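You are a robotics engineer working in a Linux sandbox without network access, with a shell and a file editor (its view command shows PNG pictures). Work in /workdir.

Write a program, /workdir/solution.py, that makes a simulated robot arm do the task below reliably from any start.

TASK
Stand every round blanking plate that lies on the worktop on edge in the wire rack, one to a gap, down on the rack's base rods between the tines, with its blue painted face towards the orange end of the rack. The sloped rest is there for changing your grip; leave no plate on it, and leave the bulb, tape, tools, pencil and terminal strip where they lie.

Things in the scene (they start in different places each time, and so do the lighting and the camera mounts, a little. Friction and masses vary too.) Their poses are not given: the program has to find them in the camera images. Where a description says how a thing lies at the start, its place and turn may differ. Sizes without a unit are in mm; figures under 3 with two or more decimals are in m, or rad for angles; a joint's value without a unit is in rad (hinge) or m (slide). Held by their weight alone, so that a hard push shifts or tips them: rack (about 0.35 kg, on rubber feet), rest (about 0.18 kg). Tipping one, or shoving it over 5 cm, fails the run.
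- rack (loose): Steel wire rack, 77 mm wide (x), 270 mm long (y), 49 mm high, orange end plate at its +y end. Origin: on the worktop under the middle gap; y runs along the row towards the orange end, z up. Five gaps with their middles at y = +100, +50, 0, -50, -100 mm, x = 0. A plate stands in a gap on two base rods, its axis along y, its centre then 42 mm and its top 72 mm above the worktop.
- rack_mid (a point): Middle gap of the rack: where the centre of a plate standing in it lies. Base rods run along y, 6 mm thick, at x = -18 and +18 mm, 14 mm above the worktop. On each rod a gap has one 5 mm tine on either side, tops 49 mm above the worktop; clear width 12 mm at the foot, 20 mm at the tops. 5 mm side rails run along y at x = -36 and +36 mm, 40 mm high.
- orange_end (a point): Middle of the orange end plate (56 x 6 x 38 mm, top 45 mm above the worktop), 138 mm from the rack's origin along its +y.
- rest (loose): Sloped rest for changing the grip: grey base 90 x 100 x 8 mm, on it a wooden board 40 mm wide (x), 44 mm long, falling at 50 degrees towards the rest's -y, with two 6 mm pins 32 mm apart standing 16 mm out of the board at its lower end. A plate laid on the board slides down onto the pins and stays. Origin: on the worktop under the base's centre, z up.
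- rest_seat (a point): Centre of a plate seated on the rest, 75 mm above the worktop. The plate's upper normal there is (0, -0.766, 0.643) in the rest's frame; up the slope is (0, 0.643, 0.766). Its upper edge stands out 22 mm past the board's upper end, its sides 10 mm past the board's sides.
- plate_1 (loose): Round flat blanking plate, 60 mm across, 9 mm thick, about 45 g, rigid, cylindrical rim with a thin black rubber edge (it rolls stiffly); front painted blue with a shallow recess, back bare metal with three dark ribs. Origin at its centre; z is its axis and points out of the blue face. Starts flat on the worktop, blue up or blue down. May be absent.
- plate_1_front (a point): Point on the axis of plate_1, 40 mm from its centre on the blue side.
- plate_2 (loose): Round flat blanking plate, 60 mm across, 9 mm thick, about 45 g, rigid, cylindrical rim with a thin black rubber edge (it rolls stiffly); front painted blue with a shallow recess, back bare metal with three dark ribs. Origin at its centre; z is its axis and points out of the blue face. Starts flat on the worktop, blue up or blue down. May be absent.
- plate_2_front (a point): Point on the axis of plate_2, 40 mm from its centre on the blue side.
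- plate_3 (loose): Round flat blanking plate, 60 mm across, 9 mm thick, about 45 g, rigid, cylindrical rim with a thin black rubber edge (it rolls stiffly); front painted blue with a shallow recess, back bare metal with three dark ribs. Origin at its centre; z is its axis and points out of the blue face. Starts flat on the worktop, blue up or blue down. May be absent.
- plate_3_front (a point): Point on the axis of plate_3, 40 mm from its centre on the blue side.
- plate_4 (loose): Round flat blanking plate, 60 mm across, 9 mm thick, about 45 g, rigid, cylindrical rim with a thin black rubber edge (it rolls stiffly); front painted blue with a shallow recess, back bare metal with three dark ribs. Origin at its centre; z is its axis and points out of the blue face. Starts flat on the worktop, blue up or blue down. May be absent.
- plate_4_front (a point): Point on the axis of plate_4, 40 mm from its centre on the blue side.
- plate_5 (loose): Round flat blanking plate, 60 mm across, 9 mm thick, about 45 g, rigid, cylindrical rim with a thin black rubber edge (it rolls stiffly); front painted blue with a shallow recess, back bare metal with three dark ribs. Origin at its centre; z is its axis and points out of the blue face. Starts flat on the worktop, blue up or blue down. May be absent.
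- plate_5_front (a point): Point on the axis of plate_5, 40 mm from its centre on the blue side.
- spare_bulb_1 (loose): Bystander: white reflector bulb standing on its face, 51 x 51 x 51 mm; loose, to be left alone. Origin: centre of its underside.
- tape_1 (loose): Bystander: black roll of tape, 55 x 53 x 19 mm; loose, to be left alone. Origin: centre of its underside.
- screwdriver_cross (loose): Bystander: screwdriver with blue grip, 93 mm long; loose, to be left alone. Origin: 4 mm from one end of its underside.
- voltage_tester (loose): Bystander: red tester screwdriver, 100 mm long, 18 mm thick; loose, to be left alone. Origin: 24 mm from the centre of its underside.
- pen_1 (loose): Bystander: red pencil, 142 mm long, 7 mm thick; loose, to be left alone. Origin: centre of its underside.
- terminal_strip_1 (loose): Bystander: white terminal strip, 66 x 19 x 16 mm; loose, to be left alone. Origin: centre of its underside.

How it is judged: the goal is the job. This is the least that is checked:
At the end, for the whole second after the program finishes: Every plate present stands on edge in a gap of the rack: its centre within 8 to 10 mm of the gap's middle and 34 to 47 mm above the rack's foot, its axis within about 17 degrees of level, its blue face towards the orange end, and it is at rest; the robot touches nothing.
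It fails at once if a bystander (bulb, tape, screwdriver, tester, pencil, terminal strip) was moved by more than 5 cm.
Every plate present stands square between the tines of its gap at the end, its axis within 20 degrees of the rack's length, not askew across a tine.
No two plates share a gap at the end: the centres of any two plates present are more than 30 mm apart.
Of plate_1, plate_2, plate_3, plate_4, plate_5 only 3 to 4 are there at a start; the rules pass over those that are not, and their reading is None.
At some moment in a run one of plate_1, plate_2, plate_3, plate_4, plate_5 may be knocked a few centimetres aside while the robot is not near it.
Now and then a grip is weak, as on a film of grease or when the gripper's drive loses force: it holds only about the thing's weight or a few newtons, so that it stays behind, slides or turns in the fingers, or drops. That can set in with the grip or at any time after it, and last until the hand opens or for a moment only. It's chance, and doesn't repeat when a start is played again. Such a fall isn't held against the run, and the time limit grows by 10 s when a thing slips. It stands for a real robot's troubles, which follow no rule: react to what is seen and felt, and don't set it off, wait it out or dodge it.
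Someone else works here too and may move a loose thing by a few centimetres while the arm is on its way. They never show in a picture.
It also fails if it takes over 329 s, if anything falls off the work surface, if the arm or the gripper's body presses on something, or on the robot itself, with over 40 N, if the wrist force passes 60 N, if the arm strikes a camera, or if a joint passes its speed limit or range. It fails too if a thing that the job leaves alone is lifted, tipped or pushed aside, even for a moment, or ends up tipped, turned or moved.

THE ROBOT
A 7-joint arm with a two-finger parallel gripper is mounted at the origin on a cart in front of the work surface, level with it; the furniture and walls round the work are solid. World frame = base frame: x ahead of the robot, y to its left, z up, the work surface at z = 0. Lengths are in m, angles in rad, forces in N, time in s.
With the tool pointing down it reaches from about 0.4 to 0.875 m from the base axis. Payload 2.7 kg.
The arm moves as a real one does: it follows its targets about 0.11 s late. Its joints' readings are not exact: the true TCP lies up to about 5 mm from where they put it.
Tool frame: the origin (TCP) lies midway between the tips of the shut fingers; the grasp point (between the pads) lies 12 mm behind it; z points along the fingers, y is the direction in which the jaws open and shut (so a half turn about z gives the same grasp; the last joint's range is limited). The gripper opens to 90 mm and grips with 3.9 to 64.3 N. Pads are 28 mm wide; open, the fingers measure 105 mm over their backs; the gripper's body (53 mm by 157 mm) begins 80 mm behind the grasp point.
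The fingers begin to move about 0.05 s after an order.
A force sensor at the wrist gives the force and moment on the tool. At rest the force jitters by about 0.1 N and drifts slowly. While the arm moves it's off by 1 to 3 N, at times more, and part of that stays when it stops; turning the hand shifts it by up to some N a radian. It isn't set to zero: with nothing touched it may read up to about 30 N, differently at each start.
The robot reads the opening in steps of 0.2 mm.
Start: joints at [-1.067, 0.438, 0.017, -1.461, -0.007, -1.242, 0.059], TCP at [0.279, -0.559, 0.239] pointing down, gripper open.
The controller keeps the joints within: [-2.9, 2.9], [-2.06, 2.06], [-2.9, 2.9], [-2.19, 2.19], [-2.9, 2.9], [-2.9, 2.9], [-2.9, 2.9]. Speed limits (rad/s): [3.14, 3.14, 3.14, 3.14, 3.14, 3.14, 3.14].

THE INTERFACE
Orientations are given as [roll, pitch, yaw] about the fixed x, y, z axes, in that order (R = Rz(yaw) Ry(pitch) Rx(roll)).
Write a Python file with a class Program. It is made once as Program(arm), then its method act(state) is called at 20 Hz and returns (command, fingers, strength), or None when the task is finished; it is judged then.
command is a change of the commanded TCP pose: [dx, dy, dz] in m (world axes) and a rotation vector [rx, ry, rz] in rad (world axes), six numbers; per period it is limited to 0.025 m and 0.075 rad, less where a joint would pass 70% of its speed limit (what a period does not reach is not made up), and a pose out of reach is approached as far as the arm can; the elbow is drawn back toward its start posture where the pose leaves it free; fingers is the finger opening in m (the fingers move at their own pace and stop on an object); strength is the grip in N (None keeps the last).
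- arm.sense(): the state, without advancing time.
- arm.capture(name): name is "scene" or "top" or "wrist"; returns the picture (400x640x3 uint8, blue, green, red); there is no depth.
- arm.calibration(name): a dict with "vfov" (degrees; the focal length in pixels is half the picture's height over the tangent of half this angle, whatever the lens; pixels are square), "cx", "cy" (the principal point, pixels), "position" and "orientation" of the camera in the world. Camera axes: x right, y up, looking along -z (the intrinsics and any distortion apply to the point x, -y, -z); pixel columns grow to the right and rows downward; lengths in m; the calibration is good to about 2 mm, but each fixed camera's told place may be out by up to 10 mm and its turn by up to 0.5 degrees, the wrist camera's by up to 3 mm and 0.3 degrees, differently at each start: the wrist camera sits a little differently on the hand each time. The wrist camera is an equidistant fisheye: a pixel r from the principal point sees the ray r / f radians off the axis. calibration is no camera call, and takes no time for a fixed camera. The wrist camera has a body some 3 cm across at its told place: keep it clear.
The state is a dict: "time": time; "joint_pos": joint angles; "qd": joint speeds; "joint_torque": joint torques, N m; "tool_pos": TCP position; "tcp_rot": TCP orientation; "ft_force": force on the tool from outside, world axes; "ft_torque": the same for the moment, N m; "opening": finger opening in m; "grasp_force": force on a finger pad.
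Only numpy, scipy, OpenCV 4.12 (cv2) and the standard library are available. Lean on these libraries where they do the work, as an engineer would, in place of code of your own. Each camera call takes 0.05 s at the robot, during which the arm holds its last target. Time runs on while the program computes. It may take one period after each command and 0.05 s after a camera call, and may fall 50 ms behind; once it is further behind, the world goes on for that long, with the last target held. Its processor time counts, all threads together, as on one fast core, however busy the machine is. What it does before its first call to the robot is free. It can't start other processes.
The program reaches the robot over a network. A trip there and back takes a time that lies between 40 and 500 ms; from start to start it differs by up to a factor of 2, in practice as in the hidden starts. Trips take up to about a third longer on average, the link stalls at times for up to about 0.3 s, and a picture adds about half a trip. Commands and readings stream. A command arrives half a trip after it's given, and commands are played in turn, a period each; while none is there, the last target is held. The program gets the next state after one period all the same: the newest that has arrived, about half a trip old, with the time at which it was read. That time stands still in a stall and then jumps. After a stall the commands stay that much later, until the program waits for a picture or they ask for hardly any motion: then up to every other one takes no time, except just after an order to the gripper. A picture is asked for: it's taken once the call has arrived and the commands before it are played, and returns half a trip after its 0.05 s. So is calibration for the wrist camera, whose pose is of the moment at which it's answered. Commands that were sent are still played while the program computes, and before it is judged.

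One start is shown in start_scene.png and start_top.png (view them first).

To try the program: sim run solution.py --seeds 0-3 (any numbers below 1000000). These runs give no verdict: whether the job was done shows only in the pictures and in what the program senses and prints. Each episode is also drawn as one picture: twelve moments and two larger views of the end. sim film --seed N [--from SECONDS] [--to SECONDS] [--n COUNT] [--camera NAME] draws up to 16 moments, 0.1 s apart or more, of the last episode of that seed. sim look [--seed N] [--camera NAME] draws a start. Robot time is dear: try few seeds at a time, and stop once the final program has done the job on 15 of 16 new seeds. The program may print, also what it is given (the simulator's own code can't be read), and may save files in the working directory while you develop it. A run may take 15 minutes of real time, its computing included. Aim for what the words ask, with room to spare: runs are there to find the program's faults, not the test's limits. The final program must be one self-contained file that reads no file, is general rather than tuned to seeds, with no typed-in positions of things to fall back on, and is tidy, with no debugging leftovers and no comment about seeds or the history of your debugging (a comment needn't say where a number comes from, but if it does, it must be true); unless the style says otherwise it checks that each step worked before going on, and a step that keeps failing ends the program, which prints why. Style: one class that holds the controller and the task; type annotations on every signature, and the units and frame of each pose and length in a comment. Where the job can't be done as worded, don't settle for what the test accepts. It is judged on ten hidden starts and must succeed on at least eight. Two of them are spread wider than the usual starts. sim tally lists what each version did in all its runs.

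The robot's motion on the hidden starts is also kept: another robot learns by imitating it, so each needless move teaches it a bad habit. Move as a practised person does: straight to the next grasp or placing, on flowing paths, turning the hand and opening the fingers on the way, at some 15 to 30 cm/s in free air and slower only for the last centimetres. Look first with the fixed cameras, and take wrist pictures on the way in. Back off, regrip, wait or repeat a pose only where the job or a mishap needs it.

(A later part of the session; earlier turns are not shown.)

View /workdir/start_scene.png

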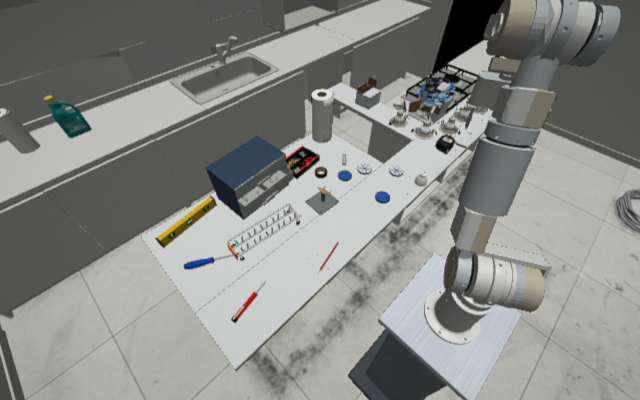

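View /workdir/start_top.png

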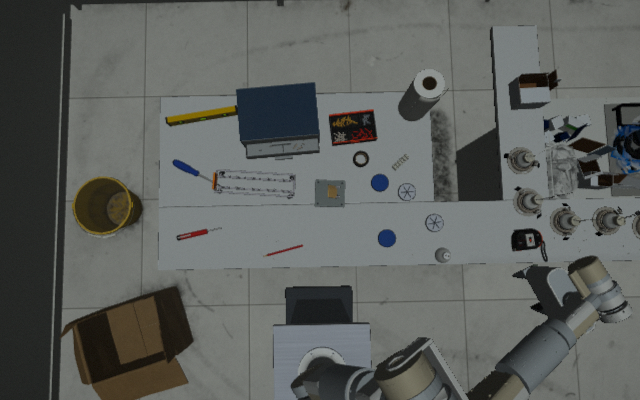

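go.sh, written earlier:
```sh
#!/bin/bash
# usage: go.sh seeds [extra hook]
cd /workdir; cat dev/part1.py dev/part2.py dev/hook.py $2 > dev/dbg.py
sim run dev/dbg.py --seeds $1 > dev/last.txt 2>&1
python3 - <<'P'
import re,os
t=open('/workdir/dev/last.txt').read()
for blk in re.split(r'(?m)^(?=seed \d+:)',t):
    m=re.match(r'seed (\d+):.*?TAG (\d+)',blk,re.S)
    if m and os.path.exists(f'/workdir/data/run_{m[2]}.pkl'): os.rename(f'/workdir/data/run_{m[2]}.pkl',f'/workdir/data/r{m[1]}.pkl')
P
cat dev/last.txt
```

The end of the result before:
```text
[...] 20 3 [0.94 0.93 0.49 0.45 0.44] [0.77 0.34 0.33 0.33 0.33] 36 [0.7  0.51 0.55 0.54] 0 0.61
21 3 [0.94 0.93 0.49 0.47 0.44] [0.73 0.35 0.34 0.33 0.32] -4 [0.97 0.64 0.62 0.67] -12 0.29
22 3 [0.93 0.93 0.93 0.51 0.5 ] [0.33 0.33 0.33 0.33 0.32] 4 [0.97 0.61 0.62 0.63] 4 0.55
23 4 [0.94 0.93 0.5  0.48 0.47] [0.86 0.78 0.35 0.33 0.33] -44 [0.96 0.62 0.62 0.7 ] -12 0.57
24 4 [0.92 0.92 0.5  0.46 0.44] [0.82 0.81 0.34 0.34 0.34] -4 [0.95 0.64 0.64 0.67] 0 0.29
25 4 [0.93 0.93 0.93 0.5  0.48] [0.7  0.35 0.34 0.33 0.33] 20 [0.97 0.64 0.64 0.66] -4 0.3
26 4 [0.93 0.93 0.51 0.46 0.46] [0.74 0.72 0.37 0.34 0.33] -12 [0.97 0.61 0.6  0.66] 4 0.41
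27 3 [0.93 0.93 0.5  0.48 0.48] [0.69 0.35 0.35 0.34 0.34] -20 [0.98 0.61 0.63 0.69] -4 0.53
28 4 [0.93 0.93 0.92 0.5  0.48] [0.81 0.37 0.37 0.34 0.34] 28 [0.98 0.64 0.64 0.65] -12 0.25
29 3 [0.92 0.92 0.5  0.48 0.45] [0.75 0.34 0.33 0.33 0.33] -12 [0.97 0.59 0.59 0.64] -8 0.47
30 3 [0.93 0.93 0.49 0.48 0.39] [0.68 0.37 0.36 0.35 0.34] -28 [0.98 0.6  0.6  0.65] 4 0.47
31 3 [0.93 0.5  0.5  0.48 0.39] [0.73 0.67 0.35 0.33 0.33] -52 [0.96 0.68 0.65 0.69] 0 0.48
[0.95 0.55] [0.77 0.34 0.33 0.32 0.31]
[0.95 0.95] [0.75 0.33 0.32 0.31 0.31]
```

```bash
cd /workdir && cat solution.py
```

```bash
cd /workdir && cat dev/go.sh dev/hook.py dev/drop2.py; sim tally
```

```text
"""Stand the blanking plates that lie on the worktop in the wire rack, blue face to the orange end.

Each plate is lifted by its rim, laid on the sloped rest, taken again by its faces and lowered into
a gap. The fixed cameras give the layout; a wrist picture on the way in gives each exact pose. A
plate that is dropped or is not where it should be is searched for and taken up as it lies.

Lengths are in m, angles in rad, forces in N and picture coordinates in pixels. A "pose" is a 4x4
matrix that takes a thing's own frame to the world (robot base) frame, unless a comment names
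another frame. A plate's z axis points out of its blue face. A "stance" is a TCP pose as six numbers
that interpolate well: world x, y, z, the hand's lean from straight down as a rotation vector about
world x and y, and its yaw, which is not wrapped.
"""
from __future__ import annotations

from itertools import product
from typing import Any, Callable, Generator, Iterable

import cv2
import numpy as np
from scipy import ndimage
from scipy.interpolate import interp1d, make_interp_spline
from scipy.optimize import least_squares
from scipy.spatial.transform import Rotation

Array = np.ndarray
View = dict[str, Any]                # a picture with its camera model, see make_view
Outline = Callable[[Array], Array]   # eye position -> edge samples, both in the thing's frame
Marks = Callable[[View], list[Array]]  # picture -> world points at which a thing's colour shows
Option = tuple[float, Array]         # a cost and a stance
Steps = Generator[Array, None, Any]  # yields one TCP command per period

cv2.setNumThreads(1)


# ---------------------------------------------------------------------------------------- geometry

def make_pose(position: Iterable[float] = (0, 0, 0), turn: Iterable[float] = (0, 0, 0)) -> Array:
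    """Pose from a position (m) and a rotation vector (rad), both in the parent frame."""
    pose = np.eye(4)
    pose[:3, :3] = cv2.Rodrigues(np.array(turn, float))[0]
    pose[:3, 3] = position
    return pose


def euler_pose(position: Array, angles: Array) -> Array:
    """Pose from a position (m) and roll, pitch and yaw (rad) in the world frame."""
    return make_pose(position, Rotation.from_euler("xyz", angles).as_rotvec())


def transform(pose: Array, points: Array) -> Array:
    """Points (m) of a pose's own frame, in its parent frame."""
    return np.asarray(points) @ pose[:3, :3].T + pose[:3, 3]


def pose_change(start: Array, end: Array) -> Array:
    """Translation (m) and rotation vector (rad) from one pose to another, in the parent's axes."""
    turn = Rotation.from_matrix(end[:3, :3] @ start[:3, :3].T).as_rotvec()
    return np.r_[end[:3, 3] - start[:3, 3], turn]


def apart(first: Array, second: Array) -> float:
    """Distance (m) between the origins of two poses."""
    return float(np.linalg.norm(first[:3, 3] - second[:3, 3]))


def off_sight(eye: Array, first: Array, second: Array) -> float:
    """Distance (m) of the second pose's origin from the line from an eye (m) through the first's."""
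    return float(np.linalg.norm(np.cross(second[:3, 3] - eye, unit(first[:3, 3] - eye))))


def unit(vectors: Array) -> Array:
    """The vectors scaled to length one."""
    return vectors / (np.linalg.norm(vectors, axis=-1, keepdims=True) + 1e-12)


def yaw_of(pose: Array) -> float:
    """Heading (rad) of a pose's x axis in the world frame."""
    return float(np.arctan2(pose[1, 0], pose[0, 0]))


def lean_to(direction: Array) -> Array:
    """Rotation vector (rad) that tips the z axis onto a unit direction."""
    return unit(np.cross((0, 0, 1), direction)) * np.arccos(np.clip(direction[2], -1, 1))


def slope_frame(plate: Array) -> Array:
    """World pose at a plate's centre with z out of its upper face, y up its slope and x level."""
    normal = plate[:3, 2] * np.copysign(1, plate[2, 2])
    level = unit(np.cross((0, 1e-9, 1), normal))
    frame = plate.copy()
    frame[:3, :3] = np.c_[level, np.cross(normal, level), normal]
    return frame


def corrected(expected: Array, seen: Array, noise: Iterable[float]) -> Array:
    """A pose between two, which follows seen only where it differs by more than noise.

    noise is along (m) and about (rad) each of the expected pose's own axes.
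    """
    change = pose_change(np.eye(4), np.linalg.inv(expected) @ seen)
    change *= change ** 2 / (change ** 2 + np.square(noise) + 1e-18)
    return expected @ make_pose(change[:3], change[3:])


FLIP = make_pose(turn=(np.pi, 0, 0))  # turns z over; in the world, the TCP pointing down at yaw 0


def stance_pose(stance: Array) -> Array:
    """World pose of the TCP in a stance."""
    return make_pose(stance[:3], (*stance[3:5], 0)) @ make_pose(turn=(0, 0, stance[5])) @ FLIP


def pose_stance(pose: Array, near_yaw: float) -> Array:
    """Stance of a world TCP pose, with the yaw that lies within half a turn of near_yaw (rad)."""
    lean = lean_to(-pose[:3, 2])
    turn = yaw_of(make_pose(turn=-lean) @ pose) - near_yaw
    return np.r_[pose[:3, 3], lean[:2], near_yaw + (turn + np.pi) % (2 * np.pi) - np.pi]


def moved(stance: Array, offset: Iterable[float]) -> Array:
    """The stance shifted by an offset (m) along the world's axes."""
    return stance + np.r_[offset, 0, 0, 0]


def box_points(low: Iterable[float], high: Iterable[float], count: int = 2) -> Array:
    """A lattice of points (m) that fills the box between two corners."""
    return np.array(list(product(*np.linspace(low, high, count).T)))


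def ring(count: int) -> Array:
    """Unit vectors evenly spread round the z axis."""
    angles = np.linspace(0, 2 * np.pi, count, endpoint=False)
    return np.c_[np.cos(angles), np.sin(angles), np.zeros(count)]


# ----------------------------------------------------------------------------- sizes of the things

PLATE_RADIUS, PLATE_THICKNESS = 0.030, 0.009  # m
PLATE_HALF = PLATE_THICKNESS / 2              # m, from a plate's centre to either face
RIM_HALF = 0.0036                             # m, half the width of the rim's black band
SEEN_RADIUS_FRONT, SEEN_RADIUS_BACK = 0.02976, 0.03005  # m, as blur makes the rim look
SEAT = make_pose((0, -0.0035, 0.075), (np.radians(50), 0, 0))  # rest frame; y up the slope
BOARD_HALF = np.array([0.0199, 0.0219, 0.0029])  # m, half sizes of the rest's board as it looks
BASE_HALF = np.array([0.0446, 0.0496, 0.0036])   # m, half sizes of the rest's base as it looks
BOARD = SEAT @ make_pose((0, -0.014, -0.0075))   # centre of the board, rest frame
BASE = make_pose((0, 0, 0.004))                  # centre of the base, rest frame
GAPS = (0.10, 0.05, 0.0, -0.05, -0.10)           # m, y of the middles of the gaps, rack frame
STAND_HEIGHT = 0.042                             # m, z of a standing plate's centre, rack frame
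ORANGE_HALF = np.array([0.028, 0.003, 0.019])    # m, half sizes of the rack's orange end
ORANGE = make_pose((0, 0.138, 0.026))            # centre of the orange end, rack frame
TIP_HALF = 0.0123                                # m along tool x, half the width of a fingertip
BODY_ROW = 306                                   # the gripper's body hides wrist pictures from here


def plate_points(plate: Array) -> Array:
    """Points (m) round both edges of a plate's rim, in the parent frame of its pose."""
    return transform(plate, np.vstack([PLATE_RADIUS * ring(24) + (0, 0, z)
                                       for z in (-PLATE_HALF, PLATE_HALF)]))


def hand_boxes(opening: float) -> Array:
    """Low and high corners (m, tool frame) of the fingers, their slides, the body and the camera."""
    half = opening / 2
    finger = np.array([(-0.014, half, -0.080), (0.014, half + 0.009, 0)])
    slide = np.array([(-0.015, half, -0.092), (0.015, half + 0.036, -0.080)])
    body = [(-0.0265, -0.0785, -0.170), (0.0265, 0.0785, -0.092)]
    camera = [(0.066, -0.020, -0.198), (0.102, 0.016, -0.162)]
    return np.sort([finger, finger * (1, -1, 1), slide, slide * (1, -1, 1), body, camera], axis=1)


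def rack_wires() -> tuple[Array, ...]:
    """Points (m, rack frame) on the axes of the rack's wires, with directions and radii (m)."""
    wires = []
    for x in (-0.018, 0.018):
        for y in np.linspace(-0.125, 0.125, 11):
            wires += [((x, y, 0.014), (0, 1, 0), 0.003), ((2 * x, y, 0.040), (0, 1, 0), 0.0025)]
        for gap, side, share in product(GAPS, (-1, 1), (0.45, 0.85)):
            tine = np.array([0, side * 0.004, 0.0325])
            wires.append(((x, gap + side * 0.0085, 0.014) + share * tine, unit(tine), 0.0025))
    return tuple(np.array(column, float) for column in zip(*wires))


RACK_WIRES = rack_wires()
RACK_POINTS = np.vstack([RACK_WIRES[0] + (0, 0, 0.005),  # m, rack frame: what the hand must miss
                         transform(ORANGE, box_points(-ORANGE_HALF, ORANGE_HALF, 4))])
REST_POINTS = np.vstack([transform(BOARD, box_points(-BOARD_HALF, BOARD_HALF, 5)),  # m, rest frame
                         transform(BASE, box_points(-BASE_HALF, BASE_HALF, 7))])


# ----------------------------------------------------------------------------------------- cameras

def make_view(image: Array, lens: dict[str, Any], pose: Array, fisheye: bool) -> View:
    """A picture, scaled so that the worktop is about white, with its camera's world pose."""
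    colours = image[::4, ::4].reshape(-1, 3).astype(np.float32)
    brightness = colours.sum(axis=1)
    white = np.median(colours[brightness >= np.percentile(brightness, 75)], axis=0)
    return {"image": image.astype(np.float32) / white, "pose": pose, "fisheye": fisheye,
            "focal": image.shape[0] / 2 / np.tan(np.radians(lens["vfov"]) / 2),
            "centre": np.array([lens["cx"], lens["cy"]]),
            "clear": np.ones(image.shape[:2], np.uint8)}


def project(view: View, points: Array) -> Array:
    """Pixels (column, row) at which world points (m) are seen."""
    local = (points - view["pose"][:3, 3]) @ view["pose"][:3, :3] * (1, -1, -1)
    if view["fisheye"]:
        off_axis = np.hypot(local[..., 0], local[..., 1]) + 1e-12
        scale = np.arctan2(off_axis, local[..., 2]) / off_axis
    else:
        scale = 1 / np.maximum(local[..., 2], 1e-6)
    return view["centre"] + view["focal"] * local[..., :2] * scale[..., None]


def rays(view: View, pixels: Array) -> Array:
    """Unit directions in the world along which pixels look."""
    x, y = np.moveaxis((pixels - view["centre"]) / view["focal"], -1, 0)
    angle = np.hypot(x, y) + 1e-12
    depth = angle / np.tan(angle) if view["fisheye"] else np.ones_like(x)
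    return unit(np.stack([x, -y, -depth], axis=-1) @ view["pose"][:3, :3].T)


def eye_in(view: View, pose: Array) -> Array:
    """Position (m) of the view's camera in the frame of a world pose."""
    return transform(np.linalg.inv(pose), view["pose"][:3, 3])


def sample(image: Array, pixels: Array) -> Array:
    """The image's values at a 2-D array of pixels; zero outside it."""
    return cv2.remap(image, pixels.astype(np.float32), None, cv2.INTER_LINEAR)


def colours_at(view: View, points: Array) -> Array:
    """Blue, green and red at those of some world points (m) that are in sight."""
    pixels = project(view, points)[None]
    return sample(view["image"], pixels)[sample(view["clear"], pixels) > 0]


def hide(view: View, points: Array) -> None:
    """Mark what lies behind the convex hull of some world points (m) as out of sight."""
    hull = cv2.convexHull(np.round(project(view, points)).astype(np.int32))
    cv2.fillConvexPoly(view["clear"], hull, 0)
    cv2.polylines(view["clear"], [hull], True, 0, 3)


def blueness(colours: Array) -> Array:
    """About 0.5 on blue paint and 0 on anything grey or black."""
    return (colours[..., 0] - colours[..., 2]) / (colours[..., 0] + colours[..., 2] + 0.1)


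# ---------------------------------------------------------------------------------------- outlines
# An outline is an array of edge samples, each four vectors in the thing's frame: the point (m), the
# direction of the edge, the outward direction, and the mix of blue, green and red that rises
# outwards across the edge (all zero where any change of colour counts).

DARK = np.full(3, 1 / 3)
WARM = np.array([1.0, 0.0, -1.0])
ANY_COLOUR = np.zeros(3)


def edge_samples(points: Array, along: Array, outward: Array, colour: Array) -> Array:
    """Outline made of points (m) with their directions and colour mix."""
    return np.stack(np.broadcast_arrays(points, along, outward, colour), axis=1).astype(float)


def straight_edge(start: Array, end: Array, outward: Array, colour: Array, count: int) -> Array:
    """Outline of the straight edge between two points (m)."""
    span = np.subtract(end, start)
    points = start + np.outer((np.arange(count) + 0.5) / count, span)
    return edge_samples(points, unit(span), outward, colour)


def box_outline(eye: Array, pose: Array, half: Array, colour: Array, spacing: float) -> Array:
    """Silhouette, sampled at a spacing (m), of a box with half sizes (m) posed in the eye's frame."""
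    local_eye, axes, edges = transform(np.linalg.inv(pose), eye), pose[:3, :3].T, []
    for i, side_j, side_k in product(range(3), (-1, 1), (-1, 1)):
        j, k = (i + 1) % 3, (i + 2) % 3
        if (side_j * local_eye[j] > half[j]) != (side_k * local_eye[k] > half[k]):
            middle = pose[:3, 3] + side_j * half[j] * axes[j] + side_k * half[k] * axes[k]
            edges.append(straight_edge(middle - half[i] * axes[i], middle + half[i] * axes[i],
                                       side_j * axes[j] + side_k * axes[k], colour,
                                       int(2 * half[i] / spacing) + 1))
    return np.concatenate(edges)


def rest_outline(eye: Array) -> Array:
    """Outline of the rest's wooden board and grey base."""
    return np.concatenate([box_outline(eye, BOARD, BOARD_HALF, WARM, 0.003),
                           box_outline(eye, BASE, BASE_HALF, ANY_COLOUR, 0.006)])


def rack_outline(eye: Array) -> Array:
    """Outline of the rack's wires and orange end."""
    points, along, radii = RACK_WIRES
    across = unit(np.cross(along, eye - points))
    sides = [edge_samples(points + side * radii[:, None] * across, along, side * across, DARK)
             for side in (-1, 1)]
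    return np.concatenate([*sides, box_outline(eye, ORANGE, ORANGE_HALF, WARM, 0.005)])


def edge_on(eye: Array) -> bool:
    """Whether an eye (m, plate frame) sees little of either face."""
    return bool(abs(eye[2]) < 0.25 * np.linalg.norm(eye))


def plate_outline(eye: Array) -> Array:
    """Silhouette of a plate's black rim; seen edge on, both sides and both ends of the rim."""
    radial = ring(64)
    along = np.cross((0, 0, 1), radial)
    front = np.array([0, 0, np.copysign(1, eye[2])])
    rim_in_sight = radial @ eye > PLATE_RADIUS
    if not edge_on(eye):
        side = np.where(rim_in_sight[:, None], -front, front)
        radius = SEEN_RADIUS_FRONT if eye[2] > 0 else SEEN_RADIUS_BACK
        return edge_samples(radius * radial + RIM_HALF * side, along, radial + side, DARK)
< truncated lines 315-1078 >
...ew, lambda _: pads, np.eye(4), (0.003, 0.003, 0.003, 0, 0, 0))
        self.camera = np.linalg.inv(hand) @ told if fit > 0.6 else told

    def survey_worktop(self) -> None:
        """Find the plates, the rest, the rack and the large things with the fixed cameras."""
        self.top, scene = self.fixed_view("top"), self.fixed_view("scene")
        self.rest = survey([self.top, scene], board_marks, BOARD, rest_outline, np.radians(8))
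        self.rack = survey([self.top], orange_marks, ORANGE, rack_outline, np.radians(4))
        self.plates = lying_plates(self.top, WORK_CENTRE, WORK_HALF)
        if self.rest is None or self.rack is None or not self.plates:
            raise RuntimeError("the fixed cameras do not show the rest, the rack and the plates")
        self.bulk = bulk_distance(self.top)

    def align_top(self, seen: list[Array]) -> None:
        """Shift all that the top camera gave to suit the world poses of waiting plates seen nearby."""
        shifts = [b[:2, 3] - a[:2, 3] for a, b in product(self.plates, seen) if apart(a, b) < 0.022]
        if shifts:
            fix = self.top_fix = make_pose((*np.median(shifts, axis=0), 0))
            self.top["pose"] = fix @ self.top["pose"]
            if not self.filled:
                self.rest, self.rack = fix @ self.rest, fix @ self.rack
            self.plates = [fix @ plate for plate in self.plates]
            self.bulk = ndimage.shift(self.bulk, fix[:2, 3] / PLAN_STEP, order=0, mode="nearest")

    def gap_of(self, plate: Array) -> float | None:
        """The gap (m, rack frame) in which a plate at a world pose stands as it should, if any."""
        local = np.linalg.inv(self.rack) @ plate
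        for gap in GAPS:
            off = np.abs(local[:3, 3] - (0, gap, STAND_HEIGHT))
            if np.all(off < 0.009) and local[1, 2] > np.cos(0.3):
                return gap
        return None

    def unaccounted(self, plate: Array, view: View) -> bool:
        """Whether a plate seen at a world pose is neither waiting nor racked, and could lie so."""
        waiting = plate[2, 3] < PLATE_THICKNESS and any(apart(plate, p) < 0.025 for p in self.plates)
        racked = abs(plate[:3, 2] @ self.rack[:3, 1]) > 0.8 and any(
            off_sight(view["pose"][:3, 3], plate, self.rack @ standing_pose(gap)) < 0.018
            for gap in self.filled)
        over_rack = np.all(np.abs(np.linalg.inv(self.rack) @ plate)[:2, 3] < (0.06, 0.16))
        over_rest = np.linalg.norm(plate[:2, 3] - self.rest[:2, 3]) < 0.045
        supported = -0.008 < plate_points(plate)[:, 2].min() < (0.08 if over_rack or over_rest
                                                                 else 0.02)
        return bool(supported and not waiting and not racked)

    def strays(self, view: View, likely: list[Array]) -> list[tuple[Array, bool]]:
        """plates_in_sight, without the plates that are accounted for."""
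        hide(view, transform(self.rack @ ORANGE, box_points(-ORANGE_HALF, ORANGE_HALF)))
        for gap in self.filled:
            hide(view, np.vstack([plate_points(self.rack @ standing_pose(gap, lean))
                                  for lean in (-0.1, 0.1)]))
        return [item for item in plates_in_sight(view, likely) if self.unaccounted(item[0], view)]

    def lookout(self, place: Array, height: float) -> Array:
        """Upright stance at a height (m) from which the wrist camera sees round a world point (m)."""
        bearing = np.arctan2(place[1], place[0])
        yaw = np.clip(self.stance[5], bearing - 2.3, bearing + 2.3)
        spot = place[:2] - 0.06 * np.array([np.cos(yaw), np.sin(yaw)])
        spot = unit(spot) * np.clip(np.linalg.norm(spot), 0.44, 0.66)
        return np.r_[spot, height, 0, 0, yaw]

    def search(self) -> Steps:
        """Look for a lost plate where it was last, then all over: its world pose, or None."""
        self.held_width = 0.0
        places = [(self.lost[-1], 0.14), (self.rest[:3, 3], 0.17), (self.rack[:3, 3], 0.17),
                  *((np.array([0.5, y]), 0.22) for y in (0.3, 0, -0.3))]  # m: world point, TCP height
        likely = [self.rest @ SEAT, *(self.rack @ standing_pose(gap, lean) for gap in GAPS
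                                      for lean in (-0.15, 0.15) if gap not in self.filled)]
        for count in range(MAX_LOOKOUTS):
            if count or self.stance[2] < 0.08:
                back = moved(self.stance, -0.03 * stance_pose(self.stance)[:3, 2])
                way_up = [back, moved(back, (0, 0, TRAVEL_HEIGHT - back[2]))]
                yield from self.travel([*way_up * int(back[2] < TRAVEL_HEIGHT),
                                        self.lookout(*places.pop(0))])
            strays = self.strays((yield from self.look()), likely)
            for plate, sided in strays:
                if sided:
                    self.lost.pop()
                    return plate
            if strays:
                places.insert(0, (transform(strays[0][0], (0, 0, 0.1 * (-1) ** count)), 0.15))
            elif count == 1 or not places:
                top = self.top_view()
                places[:0] = [(plate[:3, 3], TRAVEL_HEIGHT)
                              for plate in lying_plates(top, WORK_CENTRE, WORK_HALF)
                              if self.unaccounted(plate, top)]
            if not places:
                break
        return None

    def check_rack(self) -> Steps:
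        """Lift the hand clear and see that each filled gap holds a plate; those that don't are lost."""
        yield from self.travel([moved(self.stance, (0, 0, max(0, TRAVEL_HEIGHT - self.stance[2])))])
        view = yield from self.look()
        view["clear"][:BODY_ROW] = 1
        for gap in sorted(self.filled):
            poses = [self.rack @ standing_pose(gap, lean) for lean in np.linspace(-0.27, 0.27, 13)]
            if max(rim_blackness(view, pose) for pose in poses) < 0.75:
                self.filled.remove(gap)
                self.lost.append(poses[0][:3, 3])

    # ----- the steps for one plate

    def take_by_rim(self, plate: Array) -> Steps:
        """Take a plate that lies near a world pose by its rim; returns whether it is held."""
        grasp, _ = self.rim_stance(plate, self.top)
        yield from self.travel(self.route(moved(grasp, 0.065 * slope_frame(plate)[:3, 2])),
                               RIM_OPENING)
        view = yield from self.look()
        hide(self.top, plate_points(plate))
        lying = lying_plates(view, plate[:2, 3], (0.25, 0.25))
        if self.top_fix is None:
            self.align_top(lying)
        plate = self.plate_near(view, plate, lying)
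        if plate is None:
            return False
        grasp = stance_pose(self.rim_stance(plate, view)[0])
        if not (yield from self.approach(grasp, 0.055 * slope_frame(plate)[:3, 2])):
            return False
        if not (yield from self.grip(2 * PLATE_RADIUS, plate)):
            return False
        axis = self.held[:3, 2]
        self.held[:3, :3] = make_pose(turn=(0, np.arctan2(axis[0], axis[2]), 0))[:3, :3]
        return True

    def plate_near(self, view: View, expected: Array, lying: list[Array]) -> Array | None:
        """Exact world pose of the plate near an expected pose; lying are the flat ones in view."""
        for guess in sorted(lying, key=lambda plate: apart(plate, expected)):
            plate, fit = fit_outline(view, plate_outline, guess, (0.005, 0.005, 0.005, 0, 0, 0))
            if fit > 0.8 and apart(plate, expected) < 0.1 and self.unaccounted(plate, view):
                on_worktop = make_pose((0, 0, PLATE_HALF - plate[2, 3])) @ plate
                return corrected(on_worktop, plate, (0, 0, 0.002, 0, 0, 0))
        for plate, sided in self.strays(view, [expected]):
            if sided and apart(plate, expected) < 0.1 and abs(plate[2, 2]) > 0.55:
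                return plate
        return None

    def lay_on_rest(self) -> Steps:
        """Lay the plate held by its rim on the rest: its world pose there, None if it drops."""
        hand = make_pose(turn=(0, 0, -np.pi / 2)) @ FLIP  # seat frame: jaws across, camera downhill
        spin = hand @ make_pose(turn=(0, np.pi * (self.held[2, 2] < 0), 0))  # the plate, seat frame
        skews = np.radians(list(product((0, -6, -12), (0, -6, 6, -12, 12, -18, 18, -24, 24))))

        def release_pose(skew: Array) -> Array:
            return self.rest @ laying_pose(skew) @ spin @ np.linalg.inv(self.held)

        for _ in range(MAX_TRIES):
            options = [(3 * np.linalg.norm(skew),
                        pose_stance(release_pose(skew), yaw_of(self.rest) - np.pi / 2))
                       for skew in skews]
            best, _ = self.cheapest(options, RIM_OPENING)
            hover = moved(options[best][1], (0, 0, 0.05))
            yield from self.travel(self.route(hover, TRAVEL_HEIGHT + 0.005))
            if self.dropped():
                return None
            view = yield from self.look()
            self.measure_rim_hold(view)
            rest = relocate(view, self.rest, board_marks, BOARD, rest_outline)
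            if rest is None:
                self.resurvey()
                continue
            self.rest = rest
            goal = release_pose(skews[best])
            off = np.abs(pose_change(goal, stance_pose(moved(hover, (0, 0, -0.05)))))
            if off[:3].max() < 0.025 and off[3:].max() < 0.3:
                if (yield from self.approach(goal, self.rest[:3, :3] @ (0, -0.008, 0.035))):
                    yield from self.release(RIM_OPENING)
                    return self.rest @ SEAT @ spin
        if self.dropped():
            return None
        raise RuntimeError("the plate can't be laid on the rest")

    def measure_rim_hold(self, view: View) -> None:
        """See whether the plate held by its rim has slid or turned in the fingers, and mark it."""
        plate, doubt = self.tcp() @ self.held, (0.01, 0.0005, 0, 0, 0.2, 0)
        seen, fit = fit_outline(view, held_outline, plate, doubt)
        if fit < 0.7:
            for slide, turn in product((-0.008, 0, 0.008), (-0.8, -0.4, 0, 0.4, 0.8)):
                guess = plate @ make_pose((slide, 0, 0), (0, turn, 0))
                other, other_fit = fit_outline(view, held_outline, guess, doubt)
                if other_fit > max(fit + 0.1, 0.7):
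                    seen, fit = other, other_fit
        if fit > 0.5:
            plate = corrected(plate, seen, (0.002, 1, 0.002, 1, 0.25, 1))
            self.held = np.linalg.inv(self.tcp()) @ plate
        hide(view, plate_points(plate))

    def resurvey(self) -> None:
        """Find the rest and the rack anew from above, as far as the arm does not hide them."""
        top = self.top_view()
        rest = survey([top], board_marks, BOARD, rest_outline, np.radians(8))
        rack = survey([top], orange_marks, ORANGE, rack_outline, np.radians(4))
        if rest is not None and apart(rest, self.rest) < 0.12:
            self.rest = make_pose(rest[:3, 3], (0, 0, yaw_of(self.rest)))
        if rack is not None and apart(rack, self.rack) < 0.12:
            self.rack = rack

    def take_by_faces(self, plate: Array) -> Steps:
        """Take a plate on the rest, or one that stands steeply, by its faces: whether it is held."""
        grasp, _ = self.face_stance(plate)
        in_hand = np.linalg.inv(stance_pose(grasp)) @ plate
        back = -stance_pose(grasp)[:3, 2]
        hover = moved(grasp, 0.05 * back)
        if self.stance[2] < TRAVEL_HEIGHT - 0.02:
            clear = moved(self.stance, (0, 0, 0.01) - 0.035 * stance_pose(self.stance)[:3, 2])
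            corners = [clear, moved((clear + hover) / 2, (0, 0, 0.025)), hover]
        else:
            corners = self.route(hover)
        yield from self.travel(corners, FACE_OPENING)
        view = yield from self.look()
        if self.seated(plate):
            rest = relocate(view, self.rest, board_marks, BOARD, rest_outline)
            if rest is not None and apart(rest, self.rest) > 0.006:
                plate, self.rest = rest @ np.linalg.inv(self.rest) @ plate, rest
        turning = 0.02 if self.seated(plate) else 0.15  # rad
        seen, fit = fit_outline(view, plate_outline, plate, (0.004, 0.004, 0.006, turning, turning, 0),
                                (10, 6, 3, 2))
        if fit < 0.4 or rim_blackness(view, seen) < 0.8:
            return False
        plate = corrected(plate, seen, (0.001, 0.001, 0, 0.1, 0.1, 1))
        if not (yield from self.approach(plate @ np.linalg.inv(in_hand), 0.04 * back)):
            return False
        return (yield from self.grip(PLATE_THICKNESS, plate))

    def stand_in_rack(self) -> Steps:
        """Lower the plate that is held by its faces into a free gap; returns False if it drops."""
        blue_side = np.sign(self.held[1, 2])  # along tool y
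        upright = make_pose(turn=(0, 0, np.pi * (blue_side > 0))) @ FLIP  # TCP in the rack's axes
        centre = self.held[:3, 3]  # m, tool frame

        def release_pose(gap: float) -> Array:
            return self.rack @ make_pose((0, gap, STAND_HEIGHT)) @ upright @ make_pose(-centre)

        for attempt in range(MAX_TRIES):
            choices = [(gap, stance) for gap in GAPS if gap not in self.filled
                       for stance in self.windings(release_pose(gap))]
            options = [(0.1 * abs(stance[5] - self.stance[5]) - blue_side * gap, stance)
                       for gap, stance in choices]
            gap, end = choices[self.cheapest(options, RELEASE_OPENING)[0]]
            hover = moved(end, (0, 0, 0.068))
            lift = 0.025 if attempt == 0 else 0.0  # m, so that the plate's foot clears the rest
            top = moved(self.stance, (0, 0, max(0, TRAVEL_HEIGHT + lift - self.stance[2])))
            yield from self.travel([top, hover])
            if self.dropped():
                return False
            view = yield from self.look()
            seen = held_centre(view, self.tcp())
            if seen is not None:
                centre = corrected(make_pose(centre), make_pose(seen),
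                                   (0.002, 1, 0.003, 1, 1, 1))[:3, 3]
            hide(view, plate_points(self.tcp() @ make_pose(centre, (np.pi / 2, 0, 0))))
            for taken in self.filled:
                hide(view, plate_points(self.rack @ standing_pose(taken)))
            rack = relocate(view, self.rack, orange_marks, ORANGE, rack_outline)
            if rack is None:
                self.resurvey()
                continue
            self.rack = rack
            off = np.abs(pose_change(release_pose(gap), stance_pose(end)))
            if off[:3].max() < 0.025 and off[3:].max() < 0.3:
                if (yield from self.approach(release_pose(gap), np.array([0, 0, 0.062]))):
                    yield from self.release(RELEASE_OPENING)
                    self.filled.add(gap)
                    return True
        if self.dropped():
            return False
        raise RuntimeError("the plate does not go down into a gap")
```

```text
#!/bin/bash
# usage: go.sh seeds [extra hook]
cd /workdir; cat solution.py dev/hook.py $2 $3 > dev/dbg.py
sim run dev/dbg.py --seeds $1 > dev/last.txt 2>&1
python3 - <<'P'
import re,os
t=open('/workdir/dev/last.txt').read()
for blk in re.split(r'(?m)^(?=seed \d+:)',t):
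    m=re.match(r'seed (\d+):.*?TAG (\d+)',blk,re.S)
    if m and os.path.exists(f'/workdir/data/run_{m[2]}.pkl'): os.rename(f'/workdir/data/run_{m[2]}.pkl',f'/workdir/data/r{m[1]}.pkl')
P
cat dev/last.txt


import pickle as _pk
_Base = Program; _S=[None]
_rel=relocate
def relocate(v,last,m,p,o):
    r=_rel(v,last,m,p,o)
    if r is None: print('      RELOCATE FAILED',o.__name__)
    else:
        v.setdefault('fits',[]).append((o.__name__,r)); f=fit_outline(v,o,r,[0]*6,(2,))[1] if 0 else 0
        if VERB or apart(r,last)>.006: print('     ',o.__name__[:4],r[:3,3]*1e3,f'yaw {np.degrees(yaw_of(r)):.1f} moved {apart(r,last)*1e3:.1f}')
    return r
_pis=plates_in_sight
def plates_in_sight(v,l):
    r=_pis(v,l)
    for p,sd in r:
        v.setdefault('fits',[]).append(('plate_outline',p))
        if _S[0].unaccounted(p,v): print('      stray',p[:3,3]*1e3,np.round(p[:3,2]*100),sd)
    return r
VERB=False
class Program(_Base):
    def __init__(s, arm):
        super().__init__(arm); s.L=[]; s.V=[]; s.tag=None; _S[0]=s; s.phase=''; s.tick=0; s.count={}; s.goal=np.eye(4); s.f0=0; s.gfmin=99
        np.set_printoptions(precision=1,suppress=True,linewidth=200)
    def tamper(s,r): return r
    def act(s, st):
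        if s.tag is None: s.tag=int(abs(s.arm.calibration('top')['position'][0])*1e7)%100000; print('TAG',s.tag)
        try: r=super().act(st)
        except Exception:
            import traceback; print(traceback.format_exc()); r=None
        if s.L and np.linalg.norm(st['ft_force']-s.L[0][0]['ft_force'])>45: print('DEV ABORT force',st['time']); r=None
        s.L.append((dict(st),s.stance.copy(),s.fingers)); s.tick+=1
        if s.held_width and st['grasp_force']<20 and s.gfmin>=20: print(f"      WEAK gf {st['grasp_force']:.1f} w {st['opening']*1e3:.1f} t {st['time']:.2f} {s.phase}")
        s.gfmin=st['grasp_force'] if s.held_width else 99
        if r is None:
            s.V=[dict(v,image=np.clip(v['image']*200,0,255).astype(np.uint8)) for v in s.V]
            _pk.dump({'log':s.L,'views':s.V,'camera':s.camera},open(f'/workdir/data/run_{s.tag}.pkl','wb'))
            return None
        return s.tamper(r)
    def look(s):
        b=s.stance.copy(); v=yield from super().look()
        v['fits']=[]; v['tcp']=s.tcp(); v['t']=s.state['time']; v['rack']=s.rack; v['phase']=s.phase; v['filled']=set(s.filled); v['rest']=s.rest; v['plates']=list(s.plates); s.V.append(v)
        e=pose_change(stance_pose(b),s.tcp())*1e3; lost=np.abs(e[:3]).max()>6 or np.abs(e[3:]).max()>20
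        if VERB or lost or s.phase in('search','check_rack'): print(f"{s.state['time']:.2f} {s.phase} look#{len(s.V)-1} q={np.round(s.state['joint_pos']*100).astype(int)}", f"LOST {e}" if lost else '')
        return v
    def approach(s,g,l):
        s.f0=s.state['ft_force']; s.goal=g; r=yield from super().approach(g,l)
        d=s.state['ft_force']-s.f0
        if not r or np.linalg.norm(d)>5: print(f"      {s.phase} approach {r} t={s.state['time']:.2f} left",(s.state['tool_pos']-g[:3,3])*1e3,'dF',d)
        return r
    def rep(s,n):
        if VERB: print(f"      {n} t={s.state['time']:.2f} w={s.state['opening']*1e3:.1f} err",(s.state['tool_pos']-s.goal[:3,3])*1e3,'dF',s.state['ft_force']-s.f0,'held',s.held[:3,3]*1e3)
    def grip(s,w,p):
        s.V[-1]['fits'].append(('plate_outline',p)); r=yield from super().grip(w,p); s.rep('closed')
        if not r: print('      GRIP FAILED',s.state['time'])
        return r
    def release(s,w):
        r=yield from super().release(w); s.rep('opened'); return r
def _wrap(n):
    f=getattr(_Base,n)
    def g(s,*a):
        s.phase=n; s.tick=0; s.count[n]=s.count.get(n,0)+1; return (yield from f(s,*a))
    setattr(Program,n,g)
for _n in('take_by_rim','lay_on_rest','take_by_faces','stand_in_rack','search','check_rack'): _wrap(_n)
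_B3=Program
class Program(_B3):
    until=-1; armed=-1; done=()
    def tamper(s,r):
        k=len(s.filled)
        if not hasattr(s,'rng'): s.rng=np.random.default_rng(s.tag+1); s.done=set(); s.margin=0
        if k not in s.done and s.phase=='stand_in_rack' and s.held_width:
            l=transform(np.linalg.inv(s.rack),s.state['tool_pos'])
            if s.armed<0 and abs(l[0])<.035 and abs(l[1])<.14: s.armed=len(s.L)+int(s.rng.integers(0,14))
            if 0<=s.armed<=len(s.L):
                print(f"## DROP t={s.state['time']:.2f}",l*1e3); s.until=len(s.L)+2; s.done.add(k); s.armed=-1
        return (r[0],.014,r[2]) if len(s.L)<s.until else r
version 1, dev/probe0.py: 2 runs, on seeds 0-1; peak wrist force 0 N, highest fall 0 mm, largest shift of a thing to be left alone 0 mm
version 2, dev/probe1.py: 1 runs, on seeds 0; peak wrist force 23 N, highest fall 0 mm, largest shift of a thing to be left alone 0 mm
version 3, dev/probe0.py: 30 runs, on seeds 2-31; peak wrist force 0 N, highest fall 0 mm, largest shift of a thing to be left alone 0 mm
version 4, dev/dbg.py: 1 runs, on seeds 0; peak wrist force 36 N, highest fall 0 mm, largest shift of a thing to be left alone 0 mm
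version 5, dev/dbg.py: 1 runs, on seeds 0; peak wrist force 60 N, highest fall 0 mm, largest shift of a thing to be left alone 9 mm
version 6, dev/dbg.py: 1 runs, on seeds 0; peak wrist force 26 N, highest fall 3 mm, largest shift of a thing to be left alone 16 mm
version 7, dev/dbg.py: 4 runs, on seeds 1,11,17,25; peak wrist force 20 N, highest fall 1 mm, largest shift of a thing to be left alone 2 mm
version 8, dev/dbg.py: 2 runs, on seeds 8,31; peak wrist force 15 N, highest fall 1 mm, largest shift of a thing to be left alone 2 mm
version 9, dev/dbg.py: 3 runs, on seeds 2,4,6; peak wrist force 51 N, highest fall 76 mm, largest shift of a thing to be left alone 2 mm
version 10, dev/dbg.py: 3 runs, on seeds 3,9,12; peak wrist force 16 N, highest fall 802 mm, largest shift of a thing to be left alone 2 mm
The program as it stands hasn't run.
```

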